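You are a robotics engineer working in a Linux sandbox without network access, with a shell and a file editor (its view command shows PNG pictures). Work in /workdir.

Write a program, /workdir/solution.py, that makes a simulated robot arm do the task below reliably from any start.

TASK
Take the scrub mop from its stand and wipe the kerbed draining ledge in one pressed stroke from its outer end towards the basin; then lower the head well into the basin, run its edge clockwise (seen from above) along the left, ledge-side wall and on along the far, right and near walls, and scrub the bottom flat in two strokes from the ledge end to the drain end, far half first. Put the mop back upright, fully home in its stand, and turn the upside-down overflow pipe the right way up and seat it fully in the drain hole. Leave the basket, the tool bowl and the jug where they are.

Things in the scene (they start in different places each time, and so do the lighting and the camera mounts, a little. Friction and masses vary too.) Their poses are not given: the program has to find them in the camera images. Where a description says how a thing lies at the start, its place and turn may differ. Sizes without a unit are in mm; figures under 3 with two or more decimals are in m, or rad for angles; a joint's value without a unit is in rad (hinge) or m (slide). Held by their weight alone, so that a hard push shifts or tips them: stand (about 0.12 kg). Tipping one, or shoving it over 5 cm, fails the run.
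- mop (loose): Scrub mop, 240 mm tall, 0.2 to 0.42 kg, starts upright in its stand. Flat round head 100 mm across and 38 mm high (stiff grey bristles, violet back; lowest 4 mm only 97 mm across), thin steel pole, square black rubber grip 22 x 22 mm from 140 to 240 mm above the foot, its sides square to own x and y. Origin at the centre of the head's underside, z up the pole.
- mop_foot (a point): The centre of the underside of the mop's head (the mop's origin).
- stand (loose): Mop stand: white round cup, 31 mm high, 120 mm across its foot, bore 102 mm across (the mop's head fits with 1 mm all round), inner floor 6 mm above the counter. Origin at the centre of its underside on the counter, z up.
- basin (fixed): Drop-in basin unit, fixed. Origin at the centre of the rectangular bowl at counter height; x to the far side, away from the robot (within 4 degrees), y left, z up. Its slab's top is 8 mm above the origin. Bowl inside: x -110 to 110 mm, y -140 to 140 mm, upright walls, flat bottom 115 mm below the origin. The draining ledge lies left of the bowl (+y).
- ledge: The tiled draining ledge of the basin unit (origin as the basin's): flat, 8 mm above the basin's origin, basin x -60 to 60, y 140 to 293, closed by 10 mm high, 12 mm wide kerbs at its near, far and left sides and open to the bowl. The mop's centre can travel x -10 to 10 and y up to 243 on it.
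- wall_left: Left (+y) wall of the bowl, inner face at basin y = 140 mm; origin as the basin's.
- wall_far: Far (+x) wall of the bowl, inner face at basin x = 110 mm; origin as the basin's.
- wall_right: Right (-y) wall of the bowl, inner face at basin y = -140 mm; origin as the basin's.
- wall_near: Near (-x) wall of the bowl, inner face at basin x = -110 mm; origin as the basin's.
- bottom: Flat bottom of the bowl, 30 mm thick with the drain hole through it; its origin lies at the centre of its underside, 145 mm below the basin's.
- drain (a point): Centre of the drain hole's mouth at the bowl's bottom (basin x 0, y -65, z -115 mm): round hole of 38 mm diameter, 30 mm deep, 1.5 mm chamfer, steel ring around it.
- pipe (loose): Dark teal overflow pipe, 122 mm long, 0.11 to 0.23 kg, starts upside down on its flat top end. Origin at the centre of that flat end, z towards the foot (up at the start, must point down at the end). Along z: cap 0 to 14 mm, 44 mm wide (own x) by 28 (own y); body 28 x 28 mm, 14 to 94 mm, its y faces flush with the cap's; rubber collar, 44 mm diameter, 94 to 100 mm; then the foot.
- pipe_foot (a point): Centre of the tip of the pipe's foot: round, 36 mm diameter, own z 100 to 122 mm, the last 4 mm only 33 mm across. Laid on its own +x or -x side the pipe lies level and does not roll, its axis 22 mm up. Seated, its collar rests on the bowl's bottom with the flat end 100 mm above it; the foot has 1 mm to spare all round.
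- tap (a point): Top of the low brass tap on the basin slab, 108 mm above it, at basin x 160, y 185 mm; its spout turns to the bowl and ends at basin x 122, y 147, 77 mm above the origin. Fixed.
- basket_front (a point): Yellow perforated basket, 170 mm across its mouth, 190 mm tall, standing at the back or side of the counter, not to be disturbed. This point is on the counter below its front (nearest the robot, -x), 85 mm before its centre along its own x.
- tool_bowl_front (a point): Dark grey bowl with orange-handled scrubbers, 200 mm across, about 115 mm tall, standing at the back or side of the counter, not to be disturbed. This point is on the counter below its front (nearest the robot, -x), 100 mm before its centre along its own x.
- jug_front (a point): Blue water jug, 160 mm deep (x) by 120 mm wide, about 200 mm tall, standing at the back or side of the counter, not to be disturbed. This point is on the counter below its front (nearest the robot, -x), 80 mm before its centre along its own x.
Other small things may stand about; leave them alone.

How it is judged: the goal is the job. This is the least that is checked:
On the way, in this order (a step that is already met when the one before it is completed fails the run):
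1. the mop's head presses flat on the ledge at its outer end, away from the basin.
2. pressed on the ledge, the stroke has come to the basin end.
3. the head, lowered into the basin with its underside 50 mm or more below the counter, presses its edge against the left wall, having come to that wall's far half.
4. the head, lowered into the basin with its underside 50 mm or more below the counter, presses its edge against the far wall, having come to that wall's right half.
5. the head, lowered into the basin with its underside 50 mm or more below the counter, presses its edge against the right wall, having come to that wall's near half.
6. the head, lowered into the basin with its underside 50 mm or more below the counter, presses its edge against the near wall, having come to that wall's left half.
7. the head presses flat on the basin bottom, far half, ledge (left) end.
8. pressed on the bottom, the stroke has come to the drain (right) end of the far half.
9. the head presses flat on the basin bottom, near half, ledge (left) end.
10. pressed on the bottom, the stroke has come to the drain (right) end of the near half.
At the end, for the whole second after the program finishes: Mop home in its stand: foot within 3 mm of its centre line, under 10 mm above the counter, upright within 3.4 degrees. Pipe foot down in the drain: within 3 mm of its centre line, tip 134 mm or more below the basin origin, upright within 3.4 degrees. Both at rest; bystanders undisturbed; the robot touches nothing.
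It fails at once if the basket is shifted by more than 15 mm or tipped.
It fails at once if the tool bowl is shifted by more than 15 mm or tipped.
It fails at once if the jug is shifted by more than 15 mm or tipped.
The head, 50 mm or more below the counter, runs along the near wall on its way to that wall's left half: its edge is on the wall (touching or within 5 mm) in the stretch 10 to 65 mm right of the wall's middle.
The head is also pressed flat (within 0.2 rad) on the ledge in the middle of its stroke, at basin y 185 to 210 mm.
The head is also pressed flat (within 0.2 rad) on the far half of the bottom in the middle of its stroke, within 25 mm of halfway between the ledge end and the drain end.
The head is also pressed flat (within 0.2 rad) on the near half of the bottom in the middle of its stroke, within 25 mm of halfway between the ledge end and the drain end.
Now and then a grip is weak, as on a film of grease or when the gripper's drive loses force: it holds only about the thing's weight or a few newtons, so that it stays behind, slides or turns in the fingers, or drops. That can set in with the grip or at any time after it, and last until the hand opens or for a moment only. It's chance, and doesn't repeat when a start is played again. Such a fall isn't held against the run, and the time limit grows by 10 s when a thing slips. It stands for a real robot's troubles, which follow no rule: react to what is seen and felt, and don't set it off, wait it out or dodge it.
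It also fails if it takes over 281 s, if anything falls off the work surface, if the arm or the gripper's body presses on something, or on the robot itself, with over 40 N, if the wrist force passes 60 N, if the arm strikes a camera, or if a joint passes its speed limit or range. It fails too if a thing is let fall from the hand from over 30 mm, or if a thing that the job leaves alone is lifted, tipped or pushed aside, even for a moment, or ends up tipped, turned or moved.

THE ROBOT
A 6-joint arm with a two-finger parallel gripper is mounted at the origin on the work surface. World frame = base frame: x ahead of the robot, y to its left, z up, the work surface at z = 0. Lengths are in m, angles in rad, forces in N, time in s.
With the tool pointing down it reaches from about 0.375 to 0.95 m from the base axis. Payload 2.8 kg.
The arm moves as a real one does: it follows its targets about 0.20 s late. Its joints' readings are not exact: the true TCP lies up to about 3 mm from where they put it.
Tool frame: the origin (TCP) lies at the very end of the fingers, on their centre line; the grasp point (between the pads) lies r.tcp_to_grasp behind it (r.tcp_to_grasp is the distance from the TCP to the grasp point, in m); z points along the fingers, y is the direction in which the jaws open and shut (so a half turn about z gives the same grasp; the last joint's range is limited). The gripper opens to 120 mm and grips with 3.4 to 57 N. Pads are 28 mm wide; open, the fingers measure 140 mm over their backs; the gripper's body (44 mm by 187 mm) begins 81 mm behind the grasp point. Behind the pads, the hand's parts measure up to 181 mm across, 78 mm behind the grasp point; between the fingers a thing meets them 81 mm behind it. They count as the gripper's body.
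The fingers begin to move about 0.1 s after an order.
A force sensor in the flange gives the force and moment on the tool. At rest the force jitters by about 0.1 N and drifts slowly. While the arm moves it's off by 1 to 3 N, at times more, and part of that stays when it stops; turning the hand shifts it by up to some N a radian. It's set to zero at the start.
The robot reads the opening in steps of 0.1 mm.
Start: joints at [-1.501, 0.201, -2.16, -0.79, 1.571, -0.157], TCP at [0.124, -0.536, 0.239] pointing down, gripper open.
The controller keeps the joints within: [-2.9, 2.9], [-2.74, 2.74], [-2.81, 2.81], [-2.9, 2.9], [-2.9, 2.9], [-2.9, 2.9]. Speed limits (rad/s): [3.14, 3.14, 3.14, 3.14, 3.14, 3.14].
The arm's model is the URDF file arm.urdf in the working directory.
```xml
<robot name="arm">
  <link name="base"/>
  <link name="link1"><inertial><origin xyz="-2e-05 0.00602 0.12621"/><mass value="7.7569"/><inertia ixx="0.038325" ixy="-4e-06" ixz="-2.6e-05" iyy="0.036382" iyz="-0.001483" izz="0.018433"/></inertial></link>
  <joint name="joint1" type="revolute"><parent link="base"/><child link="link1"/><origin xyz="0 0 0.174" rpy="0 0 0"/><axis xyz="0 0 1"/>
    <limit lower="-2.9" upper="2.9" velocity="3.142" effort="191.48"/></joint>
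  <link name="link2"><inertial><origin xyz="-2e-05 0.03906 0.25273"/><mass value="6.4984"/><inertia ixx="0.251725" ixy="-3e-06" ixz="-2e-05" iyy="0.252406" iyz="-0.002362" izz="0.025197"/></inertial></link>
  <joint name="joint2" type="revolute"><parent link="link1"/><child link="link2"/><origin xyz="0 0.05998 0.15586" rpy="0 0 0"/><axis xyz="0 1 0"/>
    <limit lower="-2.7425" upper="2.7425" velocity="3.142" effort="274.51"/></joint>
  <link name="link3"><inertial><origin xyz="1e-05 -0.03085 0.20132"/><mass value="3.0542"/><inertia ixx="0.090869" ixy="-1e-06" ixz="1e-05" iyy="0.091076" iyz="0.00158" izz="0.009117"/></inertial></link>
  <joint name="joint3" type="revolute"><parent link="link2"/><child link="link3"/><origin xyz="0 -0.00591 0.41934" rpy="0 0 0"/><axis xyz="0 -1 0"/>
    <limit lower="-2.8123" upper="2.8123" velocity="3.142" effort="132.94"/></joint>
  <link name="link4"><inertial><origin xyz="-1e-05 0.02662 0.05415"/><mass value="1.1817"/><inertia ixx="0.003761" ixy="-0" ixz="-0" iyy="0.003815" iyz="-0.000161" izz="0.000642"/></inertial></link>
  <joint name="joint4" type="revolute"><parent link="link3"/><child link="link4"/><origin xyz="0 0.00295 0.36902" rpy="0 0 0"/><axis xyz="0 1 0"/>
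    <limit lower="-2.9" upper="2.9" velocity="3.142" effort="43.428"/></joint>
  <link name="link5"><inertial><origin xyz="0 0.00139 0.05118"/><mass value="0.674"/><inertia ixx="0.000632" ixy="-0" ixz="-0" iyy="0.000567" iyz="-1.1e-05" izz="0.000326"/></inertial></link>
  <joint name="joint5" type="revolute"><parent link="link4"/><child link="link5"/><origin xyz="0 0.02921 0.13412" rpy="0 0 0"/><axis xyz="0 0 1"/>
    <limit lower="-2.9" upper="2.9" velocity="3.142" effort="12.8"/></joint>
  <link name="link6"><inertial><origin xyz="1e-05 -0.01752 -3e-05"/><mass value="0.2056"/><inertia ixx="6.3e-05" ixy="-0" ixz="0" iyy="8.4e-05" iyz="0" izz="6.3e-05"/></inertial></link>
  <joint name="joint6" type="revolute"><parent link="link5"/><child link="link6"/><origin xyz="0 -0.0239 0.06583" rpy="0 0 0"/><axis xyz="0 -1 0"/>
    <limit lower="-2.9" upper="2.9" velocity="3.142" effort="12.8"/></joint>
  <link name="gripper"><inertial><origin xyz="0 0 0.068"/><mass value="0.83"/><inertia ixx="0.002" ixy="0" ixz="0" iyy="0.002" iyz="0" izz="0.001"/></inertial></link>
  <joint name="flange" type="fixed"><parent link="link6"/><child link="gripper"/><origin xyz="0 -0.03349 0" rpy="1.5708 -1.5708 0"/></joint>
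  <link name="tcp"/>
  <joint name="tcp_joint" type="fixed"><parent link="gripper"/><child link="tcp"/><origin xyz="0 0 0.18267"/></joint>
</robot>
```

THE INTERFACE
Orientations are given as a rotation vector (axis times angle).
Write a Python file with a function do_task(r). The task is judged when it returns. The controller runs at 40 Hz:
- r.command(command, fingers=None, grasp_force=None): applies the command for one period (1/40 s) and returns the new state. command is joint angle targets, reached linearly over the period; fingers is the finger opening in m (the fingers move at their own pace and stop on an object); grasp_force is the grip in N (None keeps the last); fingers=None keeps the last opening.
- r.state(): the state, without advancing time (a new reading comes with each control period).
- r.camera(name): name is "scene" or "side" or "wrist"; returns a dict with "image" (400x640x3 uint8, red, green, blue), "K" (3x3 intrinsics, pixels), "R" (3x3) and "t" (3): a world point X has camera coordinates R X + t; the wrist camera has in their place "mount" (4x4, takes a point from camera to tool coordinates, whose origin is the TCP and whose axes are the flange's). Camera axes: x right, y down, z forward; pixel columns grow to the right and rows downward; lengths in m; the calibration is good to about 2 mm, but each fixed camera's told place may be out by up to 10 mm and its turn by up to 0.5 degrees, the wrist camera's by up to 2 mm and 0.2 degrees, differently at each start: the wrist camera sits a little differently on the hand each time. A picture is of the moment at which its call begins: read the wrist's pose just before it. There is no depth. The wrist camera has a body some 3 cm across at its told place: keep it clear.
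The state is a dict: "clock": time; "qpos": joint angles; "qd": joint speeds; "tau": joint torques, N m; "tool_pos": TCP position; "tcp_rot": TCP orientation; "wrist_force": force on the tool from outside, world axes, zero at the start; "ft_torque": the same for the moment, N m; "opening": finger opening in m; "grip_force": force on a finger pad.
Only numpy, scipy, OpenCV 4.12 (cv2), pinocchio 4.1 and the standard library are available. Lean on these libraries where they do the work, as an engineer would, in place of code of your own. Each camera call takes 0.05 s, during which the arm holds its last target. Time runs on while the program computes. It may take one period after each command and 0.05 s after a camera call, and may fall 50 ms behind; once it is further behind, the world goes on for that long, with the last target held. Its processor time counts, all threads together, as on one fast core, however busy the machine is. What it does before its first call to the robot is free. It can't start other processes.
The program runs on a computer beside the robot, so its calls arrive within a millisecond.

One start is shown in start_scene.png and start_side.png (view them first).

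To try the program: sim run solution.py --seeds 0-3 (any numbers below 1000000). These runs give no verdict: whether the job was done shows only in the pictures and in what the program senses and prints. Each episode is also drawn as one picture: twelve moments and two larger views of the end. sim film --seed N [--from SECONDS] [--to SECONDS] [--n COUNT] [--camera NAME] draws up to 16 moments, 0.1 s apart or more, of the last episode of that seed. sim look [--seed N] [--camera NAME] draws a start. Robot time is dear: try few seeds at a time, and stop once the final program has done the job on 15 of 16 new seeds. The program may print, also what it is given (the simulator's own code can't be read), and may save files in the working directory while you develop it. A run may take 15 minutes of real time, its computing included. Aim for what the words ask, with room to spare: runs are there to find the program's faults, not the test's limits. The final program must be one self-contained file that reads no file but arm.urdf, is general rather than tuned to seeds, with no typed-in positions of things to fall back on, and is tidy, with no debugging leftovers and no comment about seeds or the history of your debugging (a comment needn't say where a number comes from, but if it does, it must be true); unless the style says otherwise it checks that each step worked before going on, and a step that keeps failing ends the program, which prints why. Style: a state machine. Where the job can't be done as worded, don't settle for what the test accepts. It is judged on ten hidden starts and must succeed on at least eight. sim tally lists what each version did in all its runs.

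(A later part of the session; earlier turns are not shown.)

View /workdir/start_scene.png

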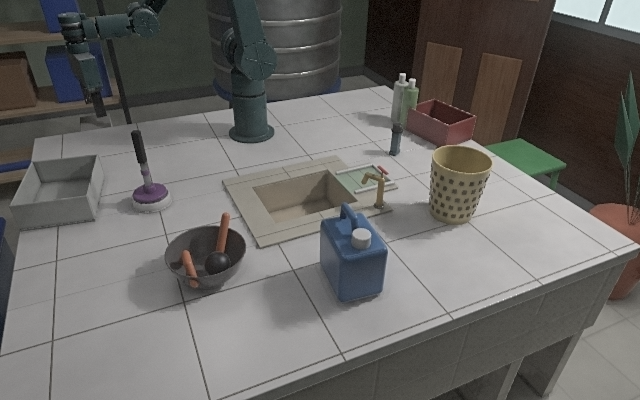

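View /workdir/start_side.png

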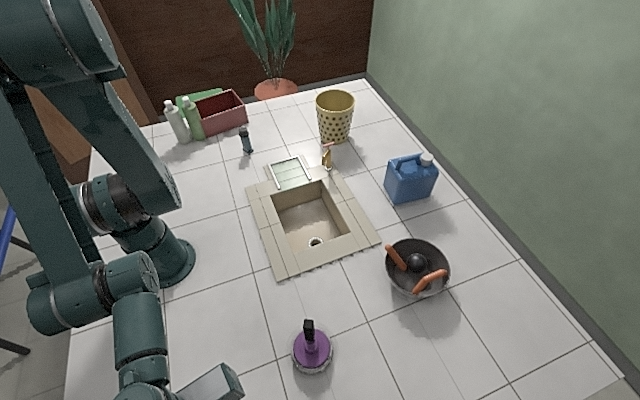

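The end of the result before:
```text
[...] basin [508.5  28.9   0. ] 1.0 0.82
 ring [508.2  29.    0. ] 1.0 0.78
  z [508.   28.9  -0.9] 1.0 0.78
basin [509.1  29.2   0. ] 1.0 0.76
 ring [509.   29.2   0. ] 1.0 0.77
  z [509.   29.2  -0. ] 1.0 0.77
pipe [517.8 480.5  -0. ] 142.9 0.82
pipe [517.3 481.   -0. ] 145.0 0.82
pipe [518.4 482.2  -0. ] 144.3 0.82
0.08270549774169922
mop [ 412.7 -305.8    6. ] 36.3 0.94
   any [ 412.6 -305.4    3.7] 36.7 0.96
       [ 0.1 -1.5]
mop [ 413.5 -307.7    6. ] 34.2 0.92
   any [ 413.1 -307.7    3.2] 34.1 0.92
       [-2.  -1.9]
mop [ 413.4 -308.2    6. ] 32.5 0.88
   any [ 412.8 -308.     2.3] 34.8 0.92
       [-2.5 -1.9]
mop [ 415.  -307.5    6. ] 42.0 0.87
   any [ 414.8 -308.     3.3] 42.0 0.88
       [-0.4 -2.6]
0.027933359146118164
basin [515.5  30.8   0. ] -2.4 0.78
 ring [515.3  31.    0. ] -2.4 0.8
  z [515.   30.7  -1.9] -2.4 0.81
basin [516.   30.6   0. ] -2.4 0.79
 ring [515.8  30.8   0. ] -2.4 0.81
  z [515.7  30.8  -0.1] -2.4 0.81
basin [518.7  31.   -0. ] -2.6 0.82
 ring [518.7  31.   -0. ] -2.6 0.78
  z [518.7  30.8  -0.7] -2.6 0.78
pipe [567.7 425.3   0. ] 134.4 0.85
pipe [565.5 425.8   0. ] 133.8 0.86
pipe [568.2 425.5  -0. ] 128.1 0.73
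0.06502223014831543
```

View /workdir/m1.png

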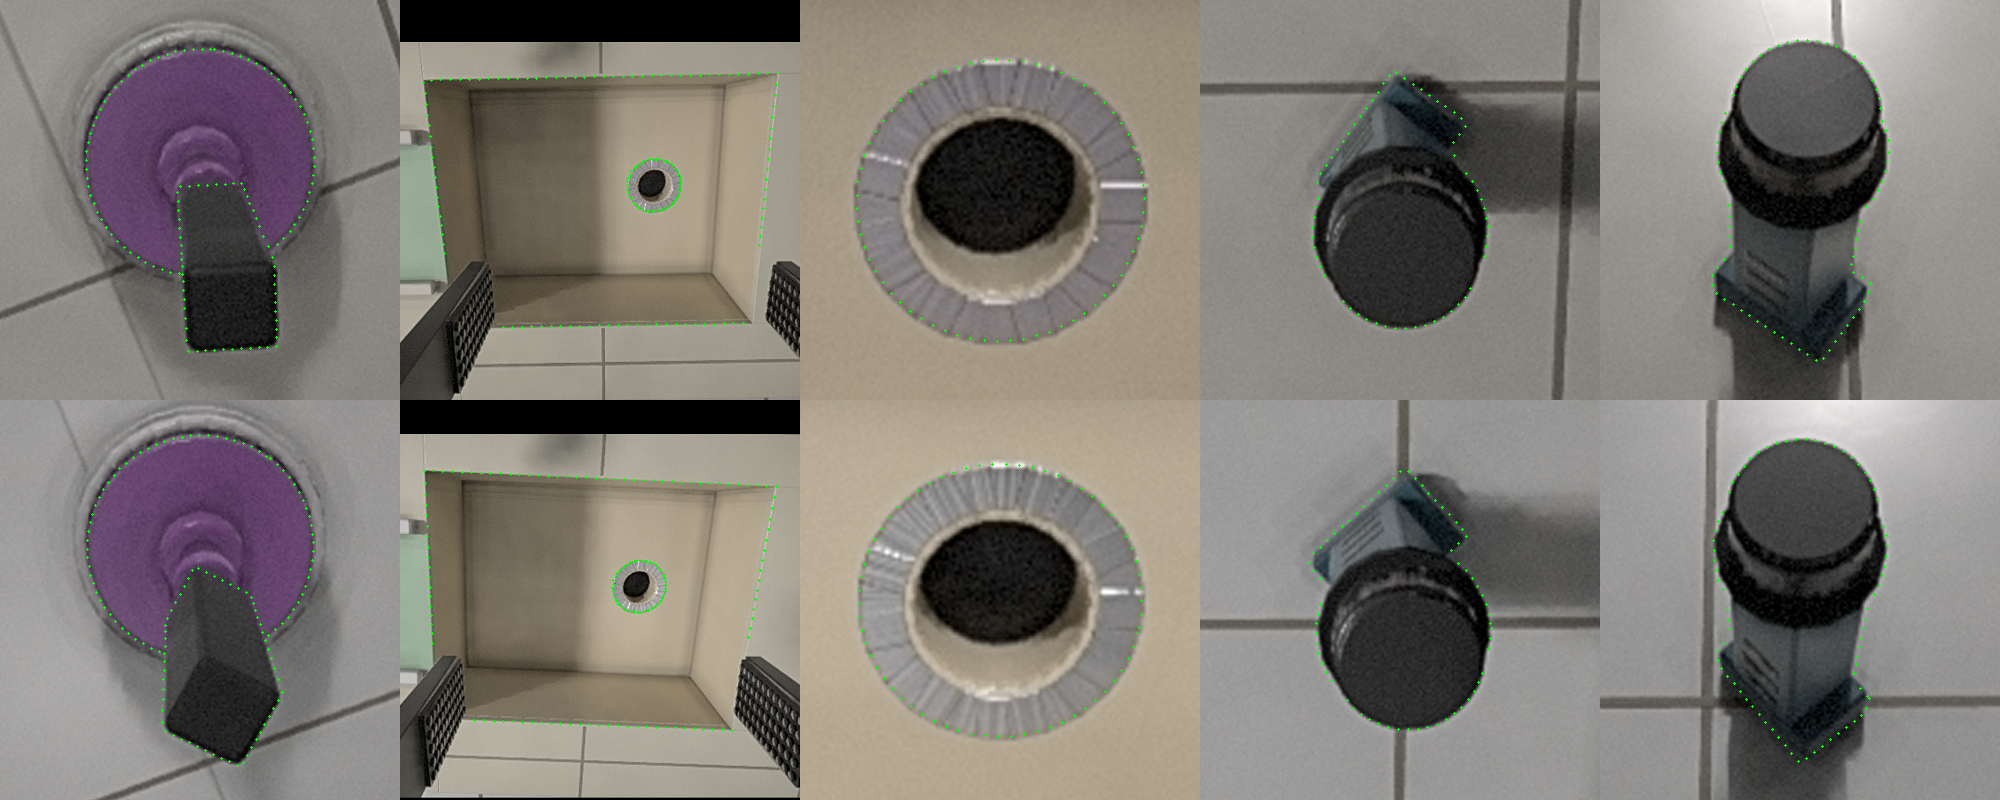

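```bash
cd /workdir; cat > src/c_arm.py <<'E'


# ---------------------------------------------------------------- the arm

class Setback(Exception):
    """A step did not work."""


class Arm:
    """Cartesian motion, force control and the wrist camera."""

    JOINT_RANGE = np.array([2.9, 2.74, 2.81, 2.9, 2.9, 2.9]) - 0.04
    JOINT_SPEED = 2.0
    FORCE_LIMIT = 32.0
    FLANGE = -0.18267 * Z

    def __init__(self, r):
        self.model = pin.buildModelFromUrdf("arm.urdf")
        self.data, self.frame = self.model.createData(), self.model.getFrameId("tcp")
        self.r, self.state = r, r.state()
        self.grasp_point = -r.tcp_to_grasp * Z
        self.q = np.array(self.state["qpos"])
        self.target = self.forward(self.q)
        self.camera_shift = np.zeros(3)
        self.held_width = None

    def forward(self, q):
        pin.framesForwardKinematics(self.model, self.data, q)
        return self.data.oMf[self.frame].homogeneous.copy()

    def inverse(self, T, q):
        for _ in range(20):
            now = self.forward(q)
            error = np.r_[T[:3, 3] - now[:3, 3], pin.log3(T[:3, :3] @ now[:3, :3].T)]
            if abs(error).max() < 1e-6 and np.all(abs(q) < self.JOINT_RANGE):
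                return q
            J = pin.computeFrameJacobian(self.model, self.data, q, self.frame, pin.LOCAL_WORLD_ALIGNED)
            q = q + J.T @ np.linalg.solve(J @ J.T + 1e-6 * np.eye(6), error)
        raise Setback("the pose is out of reach")

    @property
    def tool(self):
        return pose(self.state["tool_pos"], rot(self.state["tcp_rot"]))

    @property
    def wrench(self):
        return np.r_[self.state["wrist_force"], self.state["ft_torque"]]

    def step(self, T=None, **gripper):
        """One control period."""
        if T is not None:
            self.q, self.target = self.inverse(T, self.q), T
        self.state = self.r.command(self.q, **gripper)
        if self.held_width and self.state["opening"] < self.held_width - 0.008:
            self.held_width = None
            raise Setback("it slipped out of the fingers")

    def wait(self, seconds):
        """Hold still; returns the mean wrench over the last moments."""
        readings = []
        for _ in range(round(seconds / DT)):
            self.step()
            readings.append(self.wrench)
        return np.mean(readings[-6:], 0)

    def path(self, start, goal, pivot=(0, 0, 0)):
        """Poses by share of the way: the pivot goes straight, and the hand turns within its last joint's range."""
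        def split(T):
            bearing = heading(T[:3, 3])
            yaw = bearing + wrap(heading(T[:3, 1]) + np.pi / 2 - bearing)
            return apply(T, pivot), yaw, rot(-yaw * Z) @ T[:3, :3]

        (p0, yaw0, R0), (p1, yaw1, R1) = split(start), split(goal)
        swing = pin.log3(R1 @ R0.T)

        def at(share):
            R = rot((yaw0 + share * (yaw1 - yaw0)) * Z) @ rot(share * swing) @ R0
            return pose(p0 + share * (p1 - p0) - R @ pivot, R)
        return at

    def move(self, goal, speed=0.2, turn_speed=0.9, pivot=(0, 0, 0)):
        """Smooth free motion that backs off if it meets something."""
        at, joints = self.path(self.target, goal, pivot), [self.q]
        for share in np.linspace(0, 1, 11)[1:]:
            joints.append(self.inverse(at(share), joints[-1]))
        distance = np.linalg.norm(goal[:3, 3] - self.target[:3, 3])
        turn = np.linalg.norm(pin.log3(goal[:3, :3] @ self.target[:3, :3].T))
        peak_rate = 1.875 * 10 * abs(np.diff(joints, axis=0)).max()
        seconds = max(distance / speed, turn / turn_speed, peak_rate / self.JOINT_SPEED,
                      2.2 * np.sqrt(distance + 0.2 * turn), 0.2)
        time = np.linspace(0, 1, int(seconds / DT) + 2)
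        shares = time ** 3 * (10 - 15 * time + 6 * time ** 2)
        limit = max(self.FORCE_LIMIT - 10, np.linalg.norm(self.wrench[:3]) + 8)
        for i, share in enumerate(shares):
            self.step(at(share))
            if np.linalg.norm(self.wrench[:3]) > limit:
                for back in shares[i::-1][:20]:
                    self.step(at(back))
                raise Setback("the hand met something on its way")

    def open(self, width):
        self.held_width = None
        self.step(fingers=width)
        for _ in range(80):
            if abs(self.state["opening"] - width) < 0.002:
                break
            self.step()

    def grip(self, width):
        """Close lightly, then firmly, on a thing of the given width."""
        self.step(fingers=0.0, grasp_force=8.0)
        self.wait(0.2)
        for _ in range(30):
            before = self.state["opening"]
            self.wait(0.1)
            if before - self.state["opening"] < 0.0003:
                break
        self.step(fingers=0.0, grasp_force=57.0)
        self.wait(0.5)
        if abs(self.state["opening"] - width) > 0.003:
            raise Setback(f"the fingers closed to {1000 * self.state['opening']:.0f} mm, not {1000 * width:.0f} mm")
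        self.held_width = width

    def look(self, settle=0.5):
        """A wrist picture, with the fingers masked."""
        self.wait(settle)
        tool, shot = self.tool, self.r.camera("wrist")
        view = View(shot["image"], shot["K"], tool @ shifted(shot["mount"], self.camera_shift))
        for side in (-1, 1):
            finger = block(0.016, 0.009, -0.08, 0.003) + side * (self.state["opening"] / 2 + 0.006) * Y
            view.hide(apply(tool, finger))
        return view

    def fixed_views(self):
        shots = [self.r.camera(name) for name in ("side", "scene")]
        return [View(s["image"], s["K"], inv(pose(s["t"], s["R"]))) for s in shots]
E
cat > src/x_probe.py <<'E'
import pickle
def do_task(r):
    np.set_printoptions(precision=2,suppress=True,linewidth=200)
    a=Arm(r); V=a.fixed_views(); pics=[]
    m=spot_mop(V[0],.044)*[1,1,0];B=spot_basin(V[0])[1]
    a.move(at_height(a.target,.3)); a.move(pose(apply(B,[0,0,.3]),hand_down(0)))
    B,s=locate(BASIN,[B],[a.look()])
    a.move(pose(m+.29*Z,hand_down(0)));a.open(.06)
    M,s=locate(MOP,turns(pose(m+.006*Z),np.pi/2,9),[a.look()])
    G=pose(M[:3,3]+.157*Z,hand_down(wrap(heading(M[:3,0]),np.pi/2)))
    def chk(n):
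        v=a.look(); pics.append(v.image); T,s=fit(MOP[:1],a.tool@inv(G)@M,[v],ANY_MOTION[:3],(12,7,4,4))
        print(n,round(a.state['clock'],1),(inv(a.tool)@T)[:3,3]*1e3,round(s,2),a.wrench,a.state['opening'],a.state['grip_force'])
    a.move(at_height(G,.27));a.move(G,.1);chk('pre');a.grip(.022);chk('grip')
    a.move(shifted(G,.05*Z),.05);chk('lift')
    R=hand_down(heading(B[:3,0]))
    H=lambda *p:pose(apply(B,p)+.157*Z,R)
    def probe(d,stop):
        w0=a.wait(.5);T0=a.target
        for i in range(300):
            a.step(shifted(T0,d*i*.00005)); w=a.wrench-w0
            if i%4==0 and (abs(w[3:]).max()>.04 or abs(w[2])>1 or i%24==0): print('  ',i*.05,(a.tool-T0)[:3,3]*1e3,w)
            if stop(w):break
        for i in range(4): print('  hold',a.wait(.2)-w0,(a.tool-T0)[:3,3]*1e3)
        return w0
    a.move(H(0,.235,.056));a.move(H(0,.235,.014));chk('above')
    w0=probe(-Z,lambda w:w[2]>6);chk('pressed');T0=a.target
    for i in range(120):
        a.step(shifted(T0,-B[:3,1]*i*.0007))
        if i%6==0:print('  s',(a.tool-T0)[:3,3]*1e3,a.wrench-w0)
    chk('stroked');a.move(H(0,.15,.025));a.move(H(0,.05,.025));a.move(H(0,.05,-.095));a.move(H(0,.085,-.095))
    probe(Y,lambda w:abs(w[3])>2);chk('left');a.move(H(.055,.07,-.095));chk('free')
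    probe(X,lambda w:abs(w[4])>2.4);chk('far');a.move(H(.04,.07,-.095));chk('free')
    cv2.imwrite('m1.png',np.vstack([np.hstack(pics[i:i+3]) for i in(0,3,7)])[...,::-1])
E
cat src/a_base.py src/b_fit.py src/c_arm.py src/x_probe.py > p2.py; sim run p2.py --seeds 2
```

View /workdir/m1.png

```text
seed 2: ran (47.93 s, 0.06 s of it while the program computed)
  peaks (forces smoothed over 0.04 s; joint_speed as a share of its limit): {'wrist_N': 16.81, 'joint_speed': 0.38}
  printed:
    pre 10.1 [ -0.42   0.47 159.87] 0.84 [-1.75  2.81  0.16 -0.03 -0.02 -0.  ] 0.06003 0.0
    grip 11.6 [ -0.42   1.02 159.5 ] 0.86 [-1.4   2.64  1.16  0.18  0.05 -0.01] 0.022655 56.97514342286013
    lift 13.2 [ -0.45   1.28 160.48] 0.87 [-1.79  2.71 -2.43 -0.02 -0.02  0.01] 0.022655 56.985344311542576
    above 17.2 [  0.66   0.29 155.15] 0.88 [-0.7   2.08 -2.3  -0.02 -0.   -0.04] 0.022655 56.98564859209
       0.0 [-0.13  0.32  0.03] [-0.28  0.26 -0.18  0.03 -0.02 -0.  ]
       1.2000000000000002 [-0.15  0.31 -0.83] [ 0.27  0.06  0.39  0.   -0.   -0.03]
       2.0 [-0.15  0.31 -1.63] [-0.03  0.06  0.36 -0.05 -0.01 -0.01]
       2.4000000000000004 [-0.15  0.31 -2.03] [ 0.05  0.87  0.35 -0.02 -0.01 -0.02]
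       3.6 [-0.15  0.31 -3.23] [-0.22  0.49  0.39 -0.   -0.   -0.01]
       4.800000000000001 [-0.15  0.31 -4.43] [-0.05  0.38 -0.07  0.    0.01 -0.01]
       6.0 [-0.14  0.31 -5.62] [-0.39  0.44  0.53 -0.03  0.02 -0.02]
       6.2 [-0.    0.34 -5.64] [-0.4   0.06  1.22 -0.05  0.1  -0.02]
       6.4 [ 0.13  0.37 -5.67] [-0.4  -0.11  2.18 -0.11  0.18 -0.02]
       6.6000000000000005 [ 0.27  0.38 -5.71] [-0.7   0.31  3.59 -0.16  0.31 -0.01]
       6.800000000000001 [ 0.41  0.39 -5.75] [-1.03 -0.35  4.5  -0.24  0.44 -0.01]
       7.0 [ 0.55  0.39 -5.79] [-1.14 -0.38  6.13 -0.3   0.55  0.  ]
      hold [-1.4  -0.48  8.27 -0.39  0.72  0.  ] [ 0.77  0.4  -5.86]
      hold [-1.7  -0.68  9.02 -0.43  0.82 -0.  ] [ 0.8   0.4  -5.86]
      hold [-1.6  -0.68  9.01 -0.43  0.83  0.01] [ 0.8   0.41 -5.86]
      hold [-1.58 -0.69  9.09 -0.44  0.83 -0.  ] [ 0.8   0.4  -5.86]
    pressed 22.6 [ -0.11   0.21 154.43] 0.89 [-1.78  1.32  6.28 -0.45  0.84  0.01] 0.022655 56.9831913310918
      s [0.8  0.41 1.14] [-1.53 -0.8   8.93 -0.43  0.84  0.01]
      s [0.96 0.22 1.17] [-1.73  0.3  10.21 -0.15  0.81 -0.07]
      s [ 1.71 -1.59  1.36] [-1.35  2.63 12.88  0.36  0.65 -0.09]
      s [ 2.86 -4.78  1.43] [-0.84  3.63 17.32  0.54  0.48 -0.1 ]
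      s [ 3.5  -8.62  1.49] [ 0.55  3.81 18.88  0.66  0.28 -0.09]
      s [  3.45 -12.88   1.51] [ 0.48  4.54 18.53  0.68  0.18 -0.07]
      s [  3.29 -17.11   1.51] [ 0.05  3.79 18.45  0.68  0.15 -0.07]
      s [  3.12 -21.35   1.5 ] [ 0.9   4.44 18.31  0.68  0.15 -0.07]
      s [  2.95 -25.58   1.5 ] [ 0.52  3.48 18.49  0.7   0.16 -0.07]
      s [  2.78 -29.81   1.49] [ 0.35  3.71 17.9   0.7   0.15 -0.05]
      s [  2.6  -34.04   1.49] [ 1.41  4.14 18.37  0.7   0.16 -0.07]
      s [  2.43 -38.27   1.48] [ 0.89  3.54 17.94  0.72  0.16 -0.08]
      s [  2.26 -42.5    1.47] [ 0.3   3.73 18.14  0.67  0.16 -0.07]
      s [  2.08 -46.74   1.46] [ 0.99  3.44 18.14  0.71  0.16 -0.05]
      s [  1.92 -50.96   1.47] [ 0.54  3.49 17.47  0.7   0.15 -0.09]
      s [  1.74 -55.17   1.45] [ 1.15  3.77 18.26  0.74  0.16 -0.09]
      s [  1.55 -59.41   1.43] [ 0.8   4.14 16.95  0.76  0.17 -0.09]
      s [  1.35 -63.67   1.38] [ 0.95  3.84 16.81  0.76  0.2  -0.08]
      s [  1.14 -68.     1.32] [ 0.43  3.25 16.62  0.69  0.19 -0.07]
      s [  0.89 -72.21   1.26] [-0.63  3.1  18.11  0.72  0.26 -0.09]
    stroked 26.1 [ -1.29   0.43 159.35] 0.88 [ 0.26  5.35 14.98  0.85  0.29 -0.04] 0.02254 56.93069565167768
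       0.0 [ 0.05 -0.25  0.11] [ 0.2  -0.16 -0.07 -0.   -0.02 -0.01]
       1.2000000000000002 [0.   0.84 0.01] [-0.36 -0.38 -0.19 -0.01 -0.02 -0.  ]
       2.4000000000000004 [-0.    2.03 -0.  ] [-0.52  0.12 -0.06  0.02 -0.02 -0.01]
       3.6 [-0.    3.23 -0.  ] [-0.72 -0.1  -0.11  0.   -0.01 -0.03]
       4.800000000000001 [-0.    4.43 -0.  ] [-0.25 -0.21  0.    0.02 -0.03 -0.02]
       6.0 [-0.    5.63 -0.  ] [-0.2   0.05 -0.74  0.03  0.01 -0.02]
       6.4 [-0.    5.95 -0.01] [-0.67  0.12 -0.53 -0.06 -0.01 -0.01]
       6.6000000000000005 [-0.    6.04 -0.01] [-0.44 -0.1  -0.69 -0.13  0.   -0.03]
       6.800000000000001 [-0.    6.13 -0.02] [-0.57 -0.15 -0.53 -0.19  0.02 -0.01]
       7.0 [ 0.    6.23 -0.02] [-0.6  -0.54 -0.16 -0.26  0.03 -0.01]
       7.2 [ 0.    6.33 -0.03] [-0.79 -0.9  -0.21 -0.36  0.04 -0.02]
       7.4 [ 0.    6.43 -0.03] [-0.68 -1.08 -0.41 -0.41  0.06  0.  ]
       7.6000000000000005 [ 0.01  6.54 -0.03] [-0.83 -1.46  0.08 -0.5   0.05 -0.  ]
       7.800000000000001 [ 0.01  6.64 -0.03] [-1.01 -1.99 -0.26 -0.57  0.07 -0.02]
       8.0 [ 0.02  6.75 -0.04] [-1.29 -1.56 -0.23 -0.66  0.1   0.01]
       8.200000000000001 [ 0.01  6.88 -0.04] [-0.94 -2.57  0.23 -0.83  0.12 -0.02]
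       8.4 [ 0.    7.02 -0.05] [-1.33 -2.98  0.04 -1.01  0.13 -0.03]
       8.6 [-0.01  7.16 -0.07] [-1.2  -3.69  0.01 -1.22  0.16  0.  ]
       8.8 [-0.02  7.3  -0.08] [-1.51 -4.28  0.26 -1.42  0.21 -0.02]
       9.0 [-0.02  7.46 -0.08] [-1.41 -4.73  0.43 -1.62  0.24 -0.  ]
       9.200000000000001 [-0.03  7.61 -0.09] [-1.92 -5.04  0.48 -1.78  0.27 -0.  ]
       9.4 [-0.03  7.71 -0.09] [-1.59 -5.67  0.12 -1.85  0.29  0.  ]
       9.600000000000001 [-0.39  7.97 -0.38] [-1.67 -5.42  0.76 -1.84  0.41  0.  ]
       9.8 [-0.42  8.06 -0.38] [-1.87 -5.4   0.47 -1.9   0.4   0.02]
       10.0 [-0.44  8.15 -0.37] [-1.42 -6.38  0.49 -1.96  0.4   0.02]
       10.200000000000001 [-0.46  8.23 -0.37] [-1.57 -6.02  0.74 -2.    0.39  0.02]
      hold [-1.55 -6.3   0.5  -2.1   0.39  0.  ] [-0.52  8.4  -0.37]
      hold [-1.56 -6.42  0.55 -2.13  0.38  0.01] [-0.54  8.43 -0.38]
      hold [-1.55 -6.44  0.36 -2.13  0.38  0.  ] [-0.54  8.43 -0.38]
      hold [-1.51 -6.4   0.43 -2.13  0.37  0.01] [-0.54  8.43 -0.38]
    left 35.4 [  2.04   2.73 159.43] 0.87 [-1.6  -4.33 -1.34 -2.15  0.38 -0.01] 0.02231 56.64492967774095
    free 36.5 [  0.96   1.37 158.83] 0.88 [-1.01  2.63 -2.22 -0.01 -0.   -0.02] 0.02231 56.859586525540635
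       0.0 [-0.02  0.05 -0.01] [-0.05 -0.41  0.21 -0.01 -0.   -0.01]
       1.2000000000000002 [ 0.82  0.   -0.02] [ 0.16 -0.38  0.21  0.    0.   -0.01]
       2.4000000000000004 [ 2.02  0.01 -0.01] [-0.18 -0.25 -0.08  0.01 -0.   -0.  ]
       3.6 [ 3.22  0.01 -0.01] [-0.2   0.13  0.16 -0.   -0.02  0.  ]
       4.800000000000001 [ 4.42  0.01 -0.  ] [-0.16 -0.49 -0.17  0.02  0.01  0.01]
       5.2 [ 4.79  0.01 -0.03] [-0.27 -0.34 -0.08  0.02  0.06  0.01]
       5.4 [ 4.9   0.02 -0.1 ] [-0.54 -0.56 -0.11  0.    0.08 -0.01]
       5.6000000000000005 [ 5.02  0.02 -0.15] [-0.88 -0.06 -0.1  -0.    0.17 -0.  ]
       5.800000000000001 [ 5.14  0.02 -0.21] [-0.85 -0.51 -0.18  0.    0.26 -0.01]
       6.0 [ 5.32  0.04 -0.23] [-1.3  -0.16  0.18  0.01  0.27 -0.01]
       6.2 [ 5.49  0.04 -0.25] [-1.64 -0.75  0.01  0.02  0.42  0.01]
       6.4 [ 5.62  0.04 -0.29] [-1.56 -0.29 -0.23  0.    0.51 -0.01]
       6.6000000000000005 [ 5.77  0.01 -0.33] [-1.18 -0.51  0.07  0.07  0.64  0.  ]
       6.800000000000001 [ 5.92 -0.   -0.36] [-2.37 -0.27  0.09  0.04  0.77 -0.  ]
       7.0 [ 6.13  0.02 -0.35] [-2.76 -0.12  0.11  0.04  0.9  -0.  ]
       7.2 [ 6.3   0.03 -0.38] [-3.28 -0.02  0.56  0.04  0.96 -0.01]
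       7.4 [ 6.46  0.03 -0.41] [-3.46  0.12  0.27  0.01  1.14 -0.02]
       7.6000000000000005 [ 6.65  0.04 -0.41] [-3.73 -0.12  0.27  0.03  1.22 -0.01]
       7.800000000000001 [ 6.86  0.05 -0.4 ] [-4.04 -0.09  0.84  0.03  1.35 -0.01]
       8.0 [ 7.06  0.06 -0.4 ] [-5.14 -0.37  0.41  0.03  1.49 -0.02]
       8.200000000000001 [ 7.24  0.07 -0.41] [-5.1  -0.27  0.77  0.02  1.62 -0.01]
       8.4 [ 7.43  0.07 -0.42] [-5.29 -0.35  0.88  0.02  1.76 -0.02]
       8.6 [ 7.65  0.07 -0.41] [-5.33 -0.08  1.09  0.02  1.75 -0.01]
       8.8 [8.87 0.2  0.31] [-2.87  0.18 -0.46  0.14  1.06  0.01]
       9.0 [8.91 0.2  0.24] [-3.18  0.35 -0.2   0.12  1.12  0.02]
       9.200000000000001 [9.02 0.23 0.27] [-3.57  0.19 -0.28  0.12  1.25  0.01]
       9.4 [9.11 0.23 0.27] [-3.97  0.16  0.15  0.12  1.31  0.02]
       9.600000000000001 [9.27 0.08 0.18] [-4.38  0.4   0.77  0.19  1.39  0.02]
       9.8 [ 9.29 -0.14 -0.26] [-4.34  0.5   0.77  0.15  1.36  0.02]
       10.0 [ 9.4  -0.15 -0.32] [-4.76  0.62  0.76  0.15  1.45  0.02]
       10.200000000000001 [ 9.56 -0.15 -0.29] [-4.55  0.35  0.81  0.13  1.53  0.01]
       10.4 [ 9.7  -0.17 -0.3 ] [-4.98  0.36  1.29  0.17  1.64  0.03]
       10.600000000000001 [ 9.88 -0.19 -0.3 ] [-5.26  0.38  1.35  0.17  1.75  0.01]
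       10.8 [ 9.98 -0.2  -0.37] [-5.19  0.44  1.23  0.15  1.79  0.02]
       11.0 [10.14 -0.22 -0.39] [-5.36  0.26  1.35  0.13  1.86  0.01]
       11.200000000000001 [10.21 -0.23 -0.49] [-5.97 -0.29  1.15  0.12  1.9  -0.01]
       11.4 [10.38 -0.24 -0.5 ] [-5.71  0.64  1.42  0.13  1.94 -0.  ]
       11.600000000000001 [10.46 -0.24 -0.6 ] [-5.86  0.05  1.2   0.11  1.98  0.01]
       11.8 [10.64 -0.26 -0.61] [-6.17 -0.26  1.61  0.11  2.    0.  ]
       12.0 [10.71 -0.25 -0.71] [-6.4   0.07  1.76  0.11  2.05 -0.02]
       12.200000000000001 [10.89 -0.26 -0.72] [-6.5  -0.08  1.51  0.09  2.09  0.02]
       12.4 [10.97 -0.25 -0.81] [-6.32  0.04  1.82  0.09  2.12  0.01]
       12.600000000000001 [11.12 -0.26 -0.85] [-6.45 -0.14  1.59  0.08  2.12 -0.01]
       12.8 [11.23 -0.26 -0.91] [-6.47  0.13  1.42  0.06  2.18 -0.  ]
       13.0 [11.36 -0.27 -0.96] [-6.44 -0.06  1.68  0.07  2.19 -0.01]
       13.200000000000001 [11.69  0.29 -0.89] [-6.32  0.84  0.81  0.38  2.05  0.06]
       13.4 [11.9   0.24 -0.85] [-6.39  1.14  1.16  0.38  2.21  0.05]
       13.600000000000001 [11.93  0.14 -1.01] [-5.97  0.84  1.09  0.35  2.14  0.04]
       13.8 [12.08  0.14 -1.02] [-6.5   0.26  1.15  0.32  2.23  0.05]
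       14.0 [12.17  0.12 -1.1 ] [-6.56  0.54  1.51  0.32  2.31  0.03]
       14.200000000000001 [12.26  0.09 -1.18] [-6.66  0.26  1.26  0.29  2.37  0.03]
      hold [-7.2   0.61  1.45  0.27  2.46  0.03] [12.49  0.07 -1.31]
      hold [-7.41  0.44  1.62  0.27  2.5   0.03] [12.52  0.06 -1.32]
      hold [-7.41  0.46  1.8   0.27  2.51  0.02] [12.53  0.06 -1.31]
      hold [-7.36  0.45  1.55  0.26  2.49  0.02] [12.52  0.06 -1.32]
    far 45.5 [ -5.88   1.12 158.78] 0.63 [-8.04  3.09 -0.81  0.25  2.49 -0.  ] 0.02162 57.001622915267944
    free 46.5 [ -1.57   1.08 158.56] 0.89 [ 0.09  2.93 -2.81 -0.01  0.01 -0.03] 0.02162 56.999545097351074
seed 2 drawn, picture: /workdir/pics/film_20_2.png
1 run
```

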